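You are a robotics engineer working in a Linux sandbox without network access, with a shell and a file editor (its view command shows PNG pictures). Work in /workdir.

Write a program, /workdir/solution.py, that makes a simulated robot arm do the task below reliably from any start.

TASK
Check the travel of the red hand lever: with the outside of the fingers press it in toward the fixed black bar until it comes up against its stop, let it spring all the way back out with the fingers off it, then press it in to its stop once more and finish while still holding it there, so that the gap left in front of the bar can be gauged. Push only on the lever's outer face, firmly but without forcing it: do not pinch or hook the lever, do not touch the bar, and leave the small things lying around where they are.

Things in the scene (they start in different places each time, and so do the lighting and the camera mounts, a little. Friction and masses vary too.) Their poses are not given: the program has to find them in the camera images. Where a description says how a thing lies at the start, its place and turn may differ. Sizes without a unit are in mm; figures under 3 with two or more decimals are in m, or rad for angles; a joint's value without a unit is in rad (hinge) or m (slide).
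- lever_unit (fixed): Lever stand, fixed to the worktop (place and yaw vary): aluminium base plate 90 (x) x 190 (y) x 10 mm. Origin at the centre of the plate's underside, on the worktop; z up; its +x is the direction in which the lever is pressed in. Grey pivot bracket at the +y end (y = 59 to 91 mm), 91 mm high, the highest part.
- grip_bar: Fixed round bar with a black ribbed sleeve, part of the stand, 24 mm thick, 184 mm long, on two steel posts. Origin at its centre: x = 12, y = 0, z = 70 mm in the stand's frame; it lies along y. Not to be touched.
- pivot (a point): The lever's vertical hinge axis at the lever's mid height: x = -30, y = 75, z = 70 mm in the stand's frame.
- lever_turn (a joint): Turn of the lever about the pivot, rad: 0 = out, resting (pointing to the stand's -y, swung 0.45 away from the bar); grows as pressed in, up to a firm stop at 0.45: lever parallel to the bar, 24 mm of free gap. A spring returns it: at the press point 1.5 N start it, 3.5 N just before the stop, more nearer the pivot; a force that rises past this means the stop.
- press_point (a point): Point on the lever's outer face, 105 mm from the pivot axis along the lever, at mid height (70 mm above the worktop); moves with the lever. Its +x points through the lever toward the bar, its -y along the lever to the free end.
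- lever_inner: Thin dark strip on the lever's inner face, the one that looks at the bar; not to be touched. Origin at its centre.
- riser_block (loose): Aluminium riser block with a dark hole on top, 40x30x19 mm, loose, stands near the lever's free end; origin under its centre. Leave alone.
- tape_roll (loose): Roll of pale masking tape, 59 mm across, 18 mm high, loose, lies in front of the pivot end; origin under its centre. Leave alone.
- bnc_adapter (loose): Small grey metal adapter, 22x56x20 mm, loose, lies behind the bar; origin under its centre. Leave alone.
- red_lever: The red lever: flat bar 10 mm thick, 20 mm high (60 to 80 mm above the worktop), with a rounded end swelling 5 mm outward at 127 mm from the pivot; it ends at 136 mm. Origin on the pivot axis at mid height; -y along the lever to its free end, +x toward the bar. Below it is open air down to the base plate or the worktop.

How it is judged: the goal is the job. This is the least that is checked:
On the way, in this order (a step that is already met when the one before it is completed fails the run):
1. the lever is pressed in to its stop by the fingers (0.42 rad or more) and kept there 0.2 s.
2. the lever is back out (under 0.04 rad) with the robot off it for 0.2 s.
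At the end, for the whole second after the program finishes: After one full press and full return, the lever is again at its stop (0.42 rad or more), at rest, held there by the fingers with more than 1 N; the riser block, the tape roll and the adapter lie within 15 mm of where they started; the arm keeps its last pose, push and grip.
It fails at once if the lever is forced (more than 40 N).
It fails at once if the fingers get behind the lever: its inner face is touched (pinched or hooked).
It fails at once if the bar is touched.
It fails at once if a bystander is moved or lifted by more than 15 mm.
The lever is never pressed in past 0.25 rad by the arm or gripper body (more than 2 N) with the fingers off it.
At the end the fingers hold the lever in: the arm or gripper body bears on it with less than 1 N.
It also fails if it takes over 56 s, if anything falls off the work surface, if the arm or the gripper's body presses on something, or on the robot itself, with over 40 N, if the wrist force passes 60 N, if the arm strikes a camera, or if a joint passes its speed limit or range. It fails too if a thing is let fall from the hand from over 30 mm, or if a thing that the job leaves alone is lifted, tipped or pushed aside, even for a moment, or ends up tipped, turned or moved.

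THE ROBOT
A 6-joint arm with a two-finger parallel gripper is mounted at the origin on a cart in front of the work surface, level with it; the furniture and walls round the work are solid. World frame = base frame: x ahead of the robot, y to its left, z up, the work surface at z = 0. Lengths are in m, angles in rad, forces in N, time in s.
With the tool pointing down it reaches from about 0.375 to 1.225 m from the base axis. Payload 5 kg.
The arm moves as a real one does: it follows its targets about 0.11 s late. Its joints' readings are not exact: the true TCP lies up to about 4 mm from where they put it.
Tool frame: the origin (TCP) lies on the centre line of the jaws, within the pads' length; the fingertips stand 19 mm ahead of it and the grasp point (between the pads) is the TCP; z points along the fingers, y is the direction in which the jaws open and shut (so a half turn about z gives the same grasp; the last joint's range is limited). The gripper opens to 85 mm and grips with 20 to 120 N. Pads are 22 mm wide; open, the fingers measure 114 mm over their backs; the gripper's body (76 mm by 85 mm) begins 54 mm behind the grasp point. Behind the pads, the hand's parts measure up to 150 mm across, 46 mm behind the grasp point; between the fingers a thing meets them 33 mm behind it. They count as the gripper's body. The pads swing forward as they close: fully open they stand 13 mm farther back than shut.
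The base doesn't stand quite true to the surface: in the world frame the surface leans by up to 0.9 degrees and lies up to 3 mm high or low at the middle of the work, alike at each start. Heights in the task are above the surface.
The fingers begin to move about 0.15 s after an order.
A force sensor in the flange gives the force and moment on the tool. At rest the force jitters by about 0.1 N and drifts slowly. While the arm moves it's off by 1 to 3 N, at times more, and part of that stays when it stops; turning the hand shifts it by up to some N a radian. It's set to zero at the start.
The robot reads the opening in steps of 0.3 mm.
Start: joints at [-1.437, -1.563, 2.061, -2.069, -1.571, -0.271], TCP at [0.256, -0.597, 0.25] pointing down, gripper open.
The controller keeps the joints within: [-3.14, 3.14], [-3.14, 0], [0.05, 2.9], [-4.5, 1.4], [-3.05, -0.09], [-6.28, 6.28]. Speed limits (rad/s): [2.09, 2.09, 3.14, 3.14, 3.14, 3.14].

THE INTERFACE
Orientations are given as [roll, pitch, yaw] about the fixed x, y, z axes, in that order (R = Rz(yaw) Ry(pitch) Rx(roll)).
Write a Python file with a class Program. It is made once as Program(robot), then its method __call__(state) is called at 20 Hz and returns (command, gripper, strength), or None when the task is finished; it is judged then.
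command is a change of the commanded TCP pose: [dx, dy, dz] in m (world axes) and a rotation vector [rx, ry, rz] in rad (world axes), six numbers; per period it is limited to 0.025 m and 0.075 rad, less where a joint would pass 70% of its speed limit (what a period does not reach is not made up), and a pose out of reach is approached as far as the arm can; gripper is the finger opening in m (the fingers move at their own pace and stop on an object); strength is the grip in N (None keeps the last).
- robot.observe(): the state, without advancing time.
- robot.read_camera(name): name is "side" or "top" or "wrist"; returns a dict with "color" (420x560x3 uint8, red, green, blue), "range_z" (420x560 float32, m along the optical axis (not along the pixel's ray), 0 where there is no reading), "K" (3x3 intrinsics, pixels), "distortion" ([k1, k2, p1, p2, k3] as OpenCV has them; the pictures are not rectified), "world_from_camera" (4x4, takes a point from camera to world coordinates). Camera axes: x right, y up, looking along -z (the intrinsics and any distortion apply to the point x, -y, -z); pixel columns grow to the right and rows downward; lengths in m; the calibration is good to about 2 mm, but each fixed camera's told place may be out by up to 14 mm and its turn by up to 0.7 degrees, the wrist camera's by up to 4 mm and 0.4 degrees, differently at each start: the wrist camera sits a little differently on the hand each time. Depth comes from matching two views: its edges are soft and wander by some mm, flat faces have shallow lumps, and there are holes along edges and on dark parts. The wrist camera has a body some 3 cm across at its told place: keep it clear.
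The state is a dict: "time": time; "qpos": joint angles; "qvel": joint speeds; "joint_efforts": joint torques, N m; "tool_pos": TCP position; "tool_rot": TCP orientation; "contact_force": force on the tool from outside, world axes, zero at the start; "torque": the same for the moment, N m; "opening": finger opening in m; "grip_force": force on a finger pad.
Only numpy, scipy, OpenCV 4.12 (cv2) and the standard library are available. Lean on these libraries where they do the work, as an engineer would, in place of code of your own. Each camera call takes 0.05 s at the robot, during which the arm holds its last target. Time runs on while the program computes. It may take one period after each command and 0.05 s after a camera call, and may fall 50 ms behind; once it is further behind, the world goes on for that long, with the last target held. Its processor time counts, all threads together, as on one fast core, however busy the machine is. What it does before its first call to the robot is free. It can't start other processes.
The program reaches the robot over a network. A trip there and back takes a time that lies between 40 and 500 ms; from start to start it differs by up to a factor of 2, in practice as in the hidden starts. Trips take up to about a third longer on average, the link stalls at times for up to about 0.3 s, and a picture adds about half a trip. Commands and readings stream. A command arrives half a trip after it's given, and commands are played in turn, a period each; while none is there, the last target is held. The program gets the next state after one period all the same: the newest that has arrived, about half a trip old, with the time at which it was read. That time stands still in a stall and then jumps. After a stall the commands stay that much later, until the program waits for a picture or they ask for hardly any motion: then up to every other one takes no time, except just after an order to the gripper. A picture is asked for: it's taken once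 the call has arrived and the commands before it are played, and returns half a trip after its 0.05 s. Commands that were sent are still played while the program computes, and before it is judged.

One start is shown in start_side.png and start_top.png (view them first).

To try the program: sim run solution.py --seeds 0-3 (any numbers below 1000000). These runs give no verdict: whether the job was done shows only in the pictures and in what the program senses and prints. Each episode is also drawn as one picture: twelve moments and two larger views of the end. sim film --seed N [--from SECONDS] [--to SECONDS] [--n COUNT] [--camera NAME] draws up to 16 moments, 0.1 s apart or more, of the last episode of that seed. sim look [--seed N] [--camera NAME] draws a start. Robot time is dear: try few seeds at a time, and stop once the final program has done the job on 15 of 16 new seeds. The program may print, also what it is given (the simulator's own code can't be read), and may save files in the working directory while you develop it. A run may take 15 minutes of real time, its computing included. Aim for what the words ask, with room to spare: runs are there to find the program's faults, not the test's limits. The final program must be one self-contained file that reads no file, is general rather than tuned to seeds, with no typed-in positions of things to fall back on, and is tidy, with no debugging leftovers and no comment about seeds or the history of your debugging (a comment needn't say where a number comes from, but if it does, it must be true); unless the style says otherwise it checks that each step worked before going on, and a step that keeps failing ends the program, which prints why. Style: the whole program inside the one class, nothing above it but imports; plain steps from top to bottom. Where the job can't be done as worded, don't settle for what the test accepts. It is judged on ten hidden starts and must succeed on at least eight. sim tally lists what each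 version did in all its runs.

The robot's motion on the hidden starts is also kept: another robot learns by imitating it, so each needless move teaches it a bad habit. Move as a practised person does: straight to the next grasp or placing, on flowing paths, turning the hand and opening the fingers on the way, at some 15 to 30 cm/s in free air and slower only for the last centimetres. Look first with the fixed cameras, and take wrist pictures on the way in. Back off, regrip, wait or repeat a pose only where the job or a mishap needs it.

View /workdir/start_side.png

View /workdir/start_top.png

```bash
cd /workdir; ls -la; sim --help; sim run --help; sim look --help; sim film --help; nproc; python3 -c "import cv2, scipy, numpy; print(cv2.__version__, scipy.__version__, numpy.__version__)"
```

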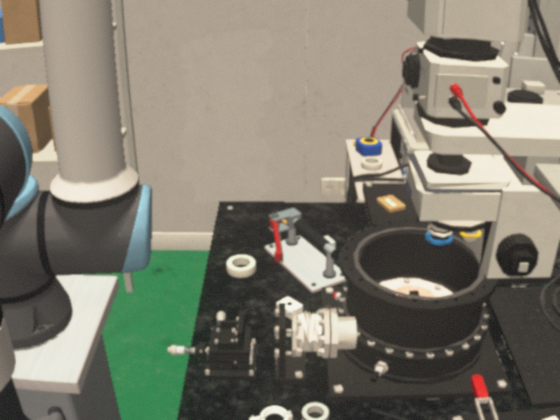

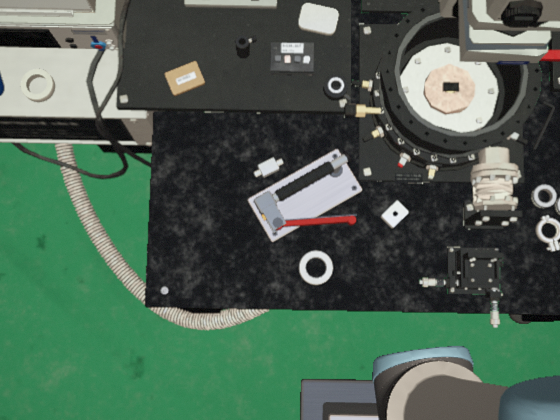

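```text
total 724
drwxr-xr-x  3 agent agent   4096 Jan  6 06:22 .
drwxr-xr-x 23 root  root    4096 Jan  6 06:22 ..
drwxr-xr-x  2 agent agent   4096 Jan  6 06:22 pics
-rw-r--r--  1 agent agent 355408 Jan  1  1970 start_side.png
-rw-r--r--  1 agent agent 368928 Jan  1  1970 start_top.png
usage: sim [-h] {run,look,film,tally} ...

positional arguments:
  {run,look,film,tally}

options:
  -h, --help            show this help message and exit
usage: sim run [-h] [--seeds SEEDS] [--film] program

positional arguments:
  program

options:
  -h, --help     show this help message and exit
  --seeds SEEDS
  --film
usage: sim look [-h] [--seed SEED] [--camera CAMERA]

options:
  -h, --help       show this help message and exit
  --seed SEED
  --camera CAMERA
usage: sim film [-h] [--seed SEED] [--from START] [--to STOP] [--n N]
                [--camera CAMERA]

options:
  -h, --help       show this help message and exit
  --seed SEED
  --from START
  --to STOP
  --n N
  --camera CAMERA
4
4.12.0 1.16.1 2.3.5
```

```bash
cd /workdir; mkdir -p data; cat > grab.py <<'E'
import numpy as np, pickle, time, os
class Program:
    def __init__(self, robot):
        self.r=robot
    def __call__(self, s):
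        d={'state':s}
        print(s)
        for n in ('top','side','wrist'):
            d[n]=self.r.read_camera(n)
            print(n, self.r.observe()['time'], d[n]['K'], d[n]['distortion'], d[n]['world_from_camera'])
        k=len([f for f in os.listdir('/workdir/data') if f.startswith('g')])
        pickle.dump(d,open('/workdir/data/g%d_%d.pkl'%(k,int(time.time()*1000)%100000),'wb'))
        return None
E
time sim run grab.py --seeds 0-3; ls data pics; sim tally
```

```text
seed 0: ran (2.04 s)
  peaks (forces smoothed over 0.04 s; joint_speed as a share of its limit): {'wrist_N': 0.03, 'joint_speed': 0.0}
  printed:
    {'time': 0.0, 'qpos': array([-1.43700542, -1.56330287,  2.06121046, -2.06879802, -1.57080053,
           -0.27101447]), 'qvel': array([ 2.82919018e-04, -4.03884496e-04, -8.58463456e-04,  3.11391102e-04,
           -7.43428018e-04,  6.78545726e-05]), 'joint_efforts': array([-9.60812040e-03, -4.15704803e+01, -4.16316837e+01, -4.14919753e+00,
            4.44212079e-03,  2.09757004e-03]), 'tool_pos': array([ 0.25598608, -0.59748327,  0.25034121]), 'tool_rot': array([ 3.14156341e+00, -8.95477927e-05, -1.16599095e+00]), 'contact_force': array([0., 0., 0.]), 'torque': array([-3.11766288e-05, -4.38665128e-04,  2.65353098e-04]), 'grip_force': 0.0, 'opening': 0.085408}
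    top 0.175 [[762.44292848   0.         277.35337087]
     [  0.         762.44292848 215.14443103]
     [  0.           0.           1.        ]] [0.02684001 0.         0.         0.         0.        ] [[-0.00307926  0.98964896 -0.14347634  0.32247865]
     [-0.9999794  -0.0038554  -0.00513179  0.27080102]
     [-0.00563183  0.14345758  0.98964044  1.37688822]
     [ 0.          0.          0.          1.        ]]
    side 0.4167 [[638.14076842   0.         284.14085185]
     [  0.         638.14076842 214.74079575]
     [  0.           0.           1.        ]] [-0.27381007  0.          0.          0.          0.        ] [[ 0.99925171  0.03862868 -0.00196328  0.48251764]
     [-0.02033832  0.48158403 -0.8761639  -0.89125263]
     [-0.03289957  0.8755482   0.48200931  0.70429363]
     [ 0.          0.          0.          1.        ]]
    wrist 0.6833 [[414.49313339   0.         274.92062553]
     [  0.         414.49313339 216.73765458]
     [  0.           0.           1.        ]] [0.01588376 0.         0.         0.         0.        ] [[-9.19152119e-01  3.73855505e-01  1.24062260e-01  2.67541479e-01]
     [-3.93902731e-01 -8.72489687e-01 -2.89140770e-01 -6.81734275e-01]
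     [ 1.46173681e-04 -3.14632814e-01  9.49213449e-01  3.73706571e-01]
     [ 0.00000000e+00  0.00000000e+00  0.00000000e+00  1.00000000e+00]]
seed 1: ran (1.91 s)
  peaks (forces smoothed over 0.04 s; joint_speed as a share of its limit): {'wrist_N': 0.03, 'joint_speed': 0.0}
  printed:
    {'time': 0.0, 'qpos': array([-1.43699872, -1.56329673,  2.0612011 , -2.06880469, -1.57079864,
           -0.27099673]), 'qvel': array([-2.35787369e-04, -3.82326686e-05, -7.47832326e-04,  5.92354563e-04,
            6.99969947e-04,  7.22342915e-04]), 'joint_efforts': array([-8.43340449e-03, -4.15775838e+01, -4.16290026e+01, -4.14839306e+00,
            1.04282117e-02,  4.97530276e-03]), 'tool_pos': array([ 0.25599157, -0.59748874,  0.25034398]), 'tool_rot': array([ 3.14156259e+00, -9.95768132e-05, -1.16600198e+00]), 'contact_force': array([0., 0., 0.]), 'torque': array([0.00508438, 0.00338939, 0.00191585]), 'grip_force': 0.0, 'opening': 0.085408}
    top 0.1583 [[762.44292848   0.         277.35337087]
     [  0.         762.44292848 215.14443103]
     [  0.           0.           1.        ]] [0.02684001 0.         0.         0.         0.        ] [[-0.01890954  0.99261547 -0.1198205   0.31228465]
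     [-0.99978876 -0.01973796 -0.0057307   0.26320754]
     [-0.00805339  0.11968682  0.99277903  1.36606937]
     [ 0.          0.          0.          1.        ]]
    side 0.3583 [[638.14076842   0.         284.14085185]
     [  0.         638.14076842 214.74079575]
     [  0.           0.           1.        ]] [-0.27381007  0.          0.          0.          0.        ] [[ 0.99979499  0.01919925  0.00643129  0.50049244]
     [-0.00434919  0.51384872 -0.85786979 -0.88726465]
     [-0.01977517  0.85766595  0.51382688  0.72836106]
     [ 0.          0.          0.          1.        ]]
    wrist 0.5583 [[414.49313339   0.         274.92062553]
     [  0.         414.49313339 216.73765458]
     [  0.           0.           1.        ]] [0.01588376 0.         0.         0.         0.        ] [[-9.19152088e-01  3.73855563e-01  1.24062308e-01  2.67542074e-01]
     [-3.93902802e-01 -8.72489650e-01 -2.89140783e-01 -6.81734123e-01]
     [ 1.46189249e-04 -3.14632846e-01  9.49213438e-01  3.73706909e-01]
     [ 0.00000000e+00  0.00000000e+00  0.00000000e+00  1.00000000e+00]]
seed 2: ran (2.06 s)
  peaks (forces smoothed over 0.04 s; joint_speed as a share of its limit): {'wrist_N': 0.03, 'joint_speed': 0.0}
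  printed:
    {'time': 0.0, 'qpos': array([-1.43698969, -1.5632965 ,  2.06120542, -2.06879864, -1.57080593,
           -0.27099135]), 'qvel': array([-0.00032933, -0.00050655,  0.00036969,  0.00089421,  0.00033652,
           -0.00048369]), 'joint_efforts': array([-9.58866001e-03, -4.15823589e+01, -4.16318954e+01, -4.14930553e+00,
            4.93365916e-03, -3.97138526e-03]), 'tool_pos': array([ 0.25599448, -0.59748276,  0.25034042]), 'tool_rot': array([ 3.14155840e+00, -8.74175329e-05, -1.16599834e+00]), 'contact_force': array([0., 0., 0.]), 'torque': array([-7.80509750e-05,  7.38649081e-04,  5.57010436e-04]), 'grip_force': 0.0, 'opening': 0.085408}
    top 0.1833 [[762.44292848   0.         277.35337087]
     [  0.         762.44292848 215.14443103]
     [  0.           0.           1.        ]] [0.02684001 0.         0.         0.         0.        ] [[-0.03049275  0.98919786 -0.14337988  0.30583502]
     [-0.99940305 -0.03250406 -0.01170599  0.25158757]
     [-0.01623997  0.14293734  0.98959849  1.40384063]
     [ 0.          0.          0.          1.        ]]
    side 0.4417 [[638.14076842   0.         284.14085185]
     [  0.         638.14076842 214.74079575]
     [  0.           0.           1.        ]] [-0.27381007  0.          0.          0.          0.        ] [[ 0.99976632  0.02129447 -0.00372035  0.50775998]
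     [-0.01343801  0.47741331 -0.87857609 -0.88736378]
     [-0.01693267  0.87842079  0.47758791  0.72481117]
     [ 0.          0.          0.          1.        ]]
    wrist 0.6917 [[414.49313339   0.         274.92062553]
     [  0.         414.49313339 216.73765458]
     [  0.           0.           1.        ]] [0.01588376 0.         0.         0.         0.        ] [[-9.19152097e-01  3.73855549e-01  1.24062289e-01  2.67547314e-01]
     [-3.93902782e-01 -8.72489711e-01 -2.89140628e-01 -6.81731483e-01]
     [ 1.46242554e-04 -3.14632696e-01  9.49213488e-01  3.73705026e-01]
     [ 0.00000000e+00  0.00000000e+00  0.00000000e+00  1.00000000e+00]]
seed 3: ran (1.87 s)
  peaks (forces smoothed over 0.04 s; joint_speed as a share of its limit): {'wrist_N': 0.03, 'joint_speed': 0.0}
  printed:
    {'time': 0.0, 'qpos': array([-1.43699619, -1.5632977 ,  2.06119872, -2.06879941, -1.57078961,
           -0.27100027]), 'qvel': array([-4.52855258e-04,  2.04317691e-04, -2.52136570e-05,  1.04352122e-03,
           -2.66168652e-04, -3.07544011e-04]), 'joint_efforts': array([-1.41225854e-02, -4.15903814e+01, -4.16331158e+01, -4.14322808e+00,
            7.48992666e-03, -8.46112512e-04]), 'tool_pos': array([ 0.25599548, -0.59748756,  0.25034544]), 'tool_rot': array([ 3.14157180e+00, -1.00137440e-04, -1.16599593e+00]), 'contact_force': array([0., 0., 0.]), 'torque': array([-0.00400265,  0.00062692,  0.00305132]), 'grip_force': 0.0, 'opening': 0.085408}
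    top 0.15 [[762.44292848   0.         277.35337087]
     [  0.         762.44292848 215.14443103]
     [  0.           0.           1.        ]] [0.02684001 0.         0.         0.         0.        ] [[-0.01211698  0.99184484 -0.12687392  0.32010657]
     [-0.99990248 -0.01289978 -0.00535006  0.25170813]
     [-0.00694307  0.12679672  0.99190442  1.39697018]
     [ 0.          0.          0.          1.        ]]
    side 0.3333 [[638.14076842   0.         284.14085185]
     [  0.         638.14076842 214.74079575]
     [  0.           0.           1.        ]] [-0.27381007  0.          0.          0.          0.        ] [[ 0.99973137 -0.0108725  -0.02046911  0.48208485]
     [-0.0122465   0.50200382 -0.86477869 -0.88623541]
     [ 0.01967788  0.86479706  0.50173582  0.72309304]
     [ 0.          0.          0.          1.        ]]
    wrist 0.525 [[414.49313339   0.         274.92062553]
     [  0.         414.49313339 216.73765458]
     [  0.           0.           1.        ]] [0.01588376 0.         0.         0.         0.        ] [[-9.19152049e-01  3.73855679e-01  1.24062250e-01  2.67543583e-01]
     [-3.93902893e-01 -8.72489679e-01 -2.89140574e-01 -6.81733601e-01]
     [ 1.46187540e-04 -3.14632630e-01  9.49213510e-01  3.73707181e-01]
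     [ 0.00000000e+00  0.00000000e+00  0.00000000e+00  1.00000000e+00]]
4 run
data:
g0_94587.pkl
g1_94711.pkl
g2_94740.pkl
g3_94830.pkl

pics:
version 1, grab.py: 4 runs, on seeds 0-3; peak wrist force 0 N, highest fall 0 mm, largest shift of a thing to be left alone 0 mm
The program as it stands hasn't run.

real	0m12.556s
user	0m0.033s
sys	0m0.012s
```

```bash
cd /workdir; cat > util.py <<'E'
import numpy as np, cv2, pickle, glob
def cloud(c):
    h,w=c['range_z'].shape
    u,v=np.meshgrid(np.arange(w),np.arange(h))
    n=cv2.undistortPoints(np.stack([u,v],-1).reshape(-1,1,2).astype(np.float64),np.array(c['K']),np.array(c['distortion'])).reshape(h,w,2)
    z=c['range_z']
    p=np.stack([n[...,0]*z,-n[...,1]*z,-z],-1)
    T=np.array(c['world_from_camera'])
    return p@T[:3,:3].T+T[:3,3]
E
cat > v.py <<'E'
from util import *
rows=[]
for f in sorted(glob.glob('data/g*')):
    d=pickle.load(open(f,'rb'))
    c=d['top'];P=cloud(c)
    z=cv2.applyColorMap(np.clip((P[...,2]+.02)/.2*255,0,255).astype(np.uint8),cv2.COLORMAP_TURBO);z[c['range_z']==0]=0
    rows.append(np.hstack([c['color'][...,::-1],z,d['side']['color'][...,::-1]]))
cv2.imwrite('pics/a.png',np.vstack(rows))
cv2.imwrite('pics/w.png',d['wrist']['color'][...,::-1])
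E
python3 v.py
```

View /workdir/pics/a.png

View /workdir/pics/w.png

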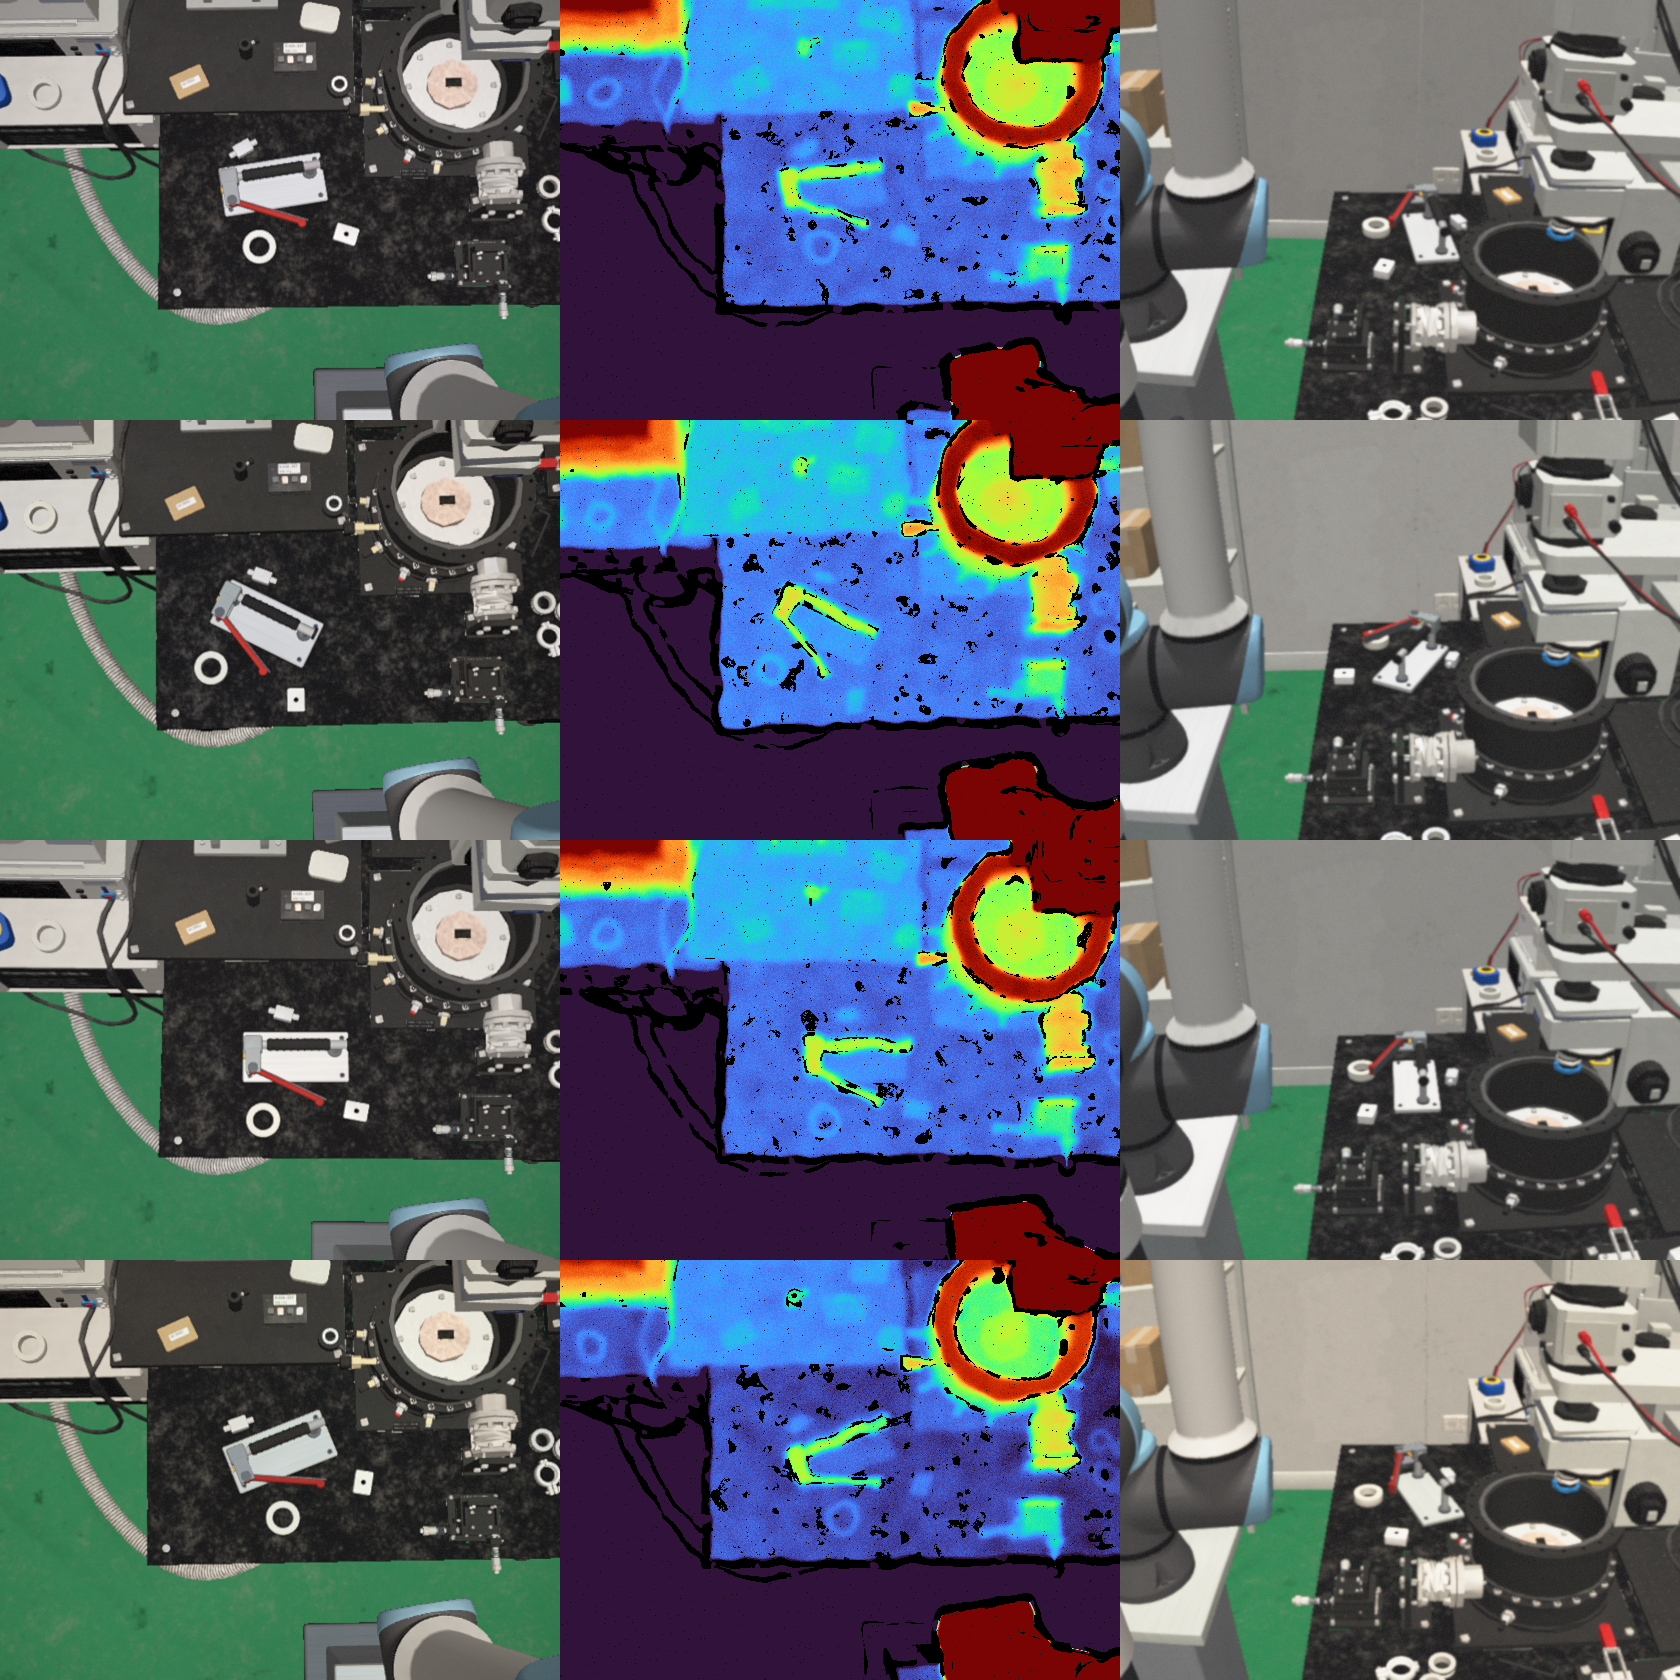

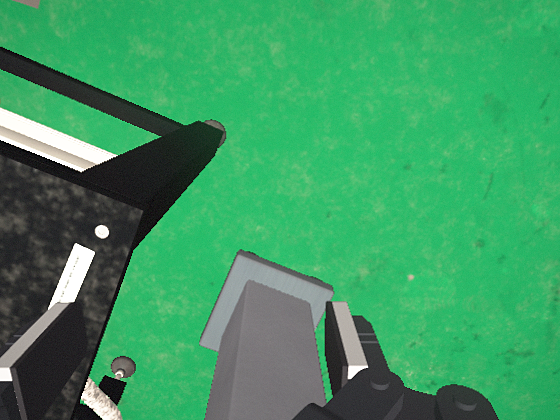

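```bash
cd /workdir; cat > v2.py <<'E'
from util import *
import matplotlib; matplotlib.use('Agg'); import matplotlib.pyplot as plt
d=pickle.load(open(sorted(glob.glob('data/g*'))[0],'rb'))
fig,ax=plt.subplots(1,2,figsize=(18,11))
for n in('top','side','wrist'):
    c=d[n];P=cloud(c)[c['range_z']>0]; C=c['color'][c['range_z']>0]
    m=(P[:,2]>-.03)&(P[:,0]<1.1)&(P[:,1]<.8)
    P=P[m];C=C[m];o=np.argsort(P[:,2])
    s=ax[0].scatter(P[o,0],P[o,1],c=P[o,2],s=1,cmap='turbo',vmin=0,vmax=.5)
    ax[1].scatter(P[o,0],P[o,1],c=C[o]/255,s=1)
plt.colorbar(s)
for a in ax:a.set_aspect('equal');a.grid()
plt.tight_layout();plt.savefig('pics/a.png',dpi=90)
from scipy.spatial.transform import Rotation as R
s=d['state'];Rt=R.from_euler('xyz',s['tool_rot']).as_matrix()
T=d['wrist']['world_from_camera']
print(Rt.T@(T[:3,3]-s['tool_pos']),Rt.T@T[:3,:3])
E
python3 v2.py
python3 - <<'E'
import sys;sys.path.insert(0,'/workdir')
from util import *
ims=[]
for f in sorted(glob.glob('/workdir/data/g*')):
    d=pickle.load(open(f,'rb'))
    ims.append(cv2.resize(d['top']['color'][120:300,180:400,::-1],None,fx=4,fy=4,interpolation=cv2.INTER_CUBIC))
cv2.imwrite('/workdir/pics/b.png',np.vstack([np.hstack(ims[:2]),np.hstack(ims[2:])]))
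E
```

View /workdir/pics/a.png

View /workdir/pics/b.png

```text
Traceback (most recent call last):
  File "/workdir/v2.py", line 2, in <module>
    import matplotlib; matplotlib.use('Agg'); import matplotlib.pyplot as plt
    ^^^^^^^^^^^^^^^^^
ModuleNotFoundError: No module named 'matplotlib'
```

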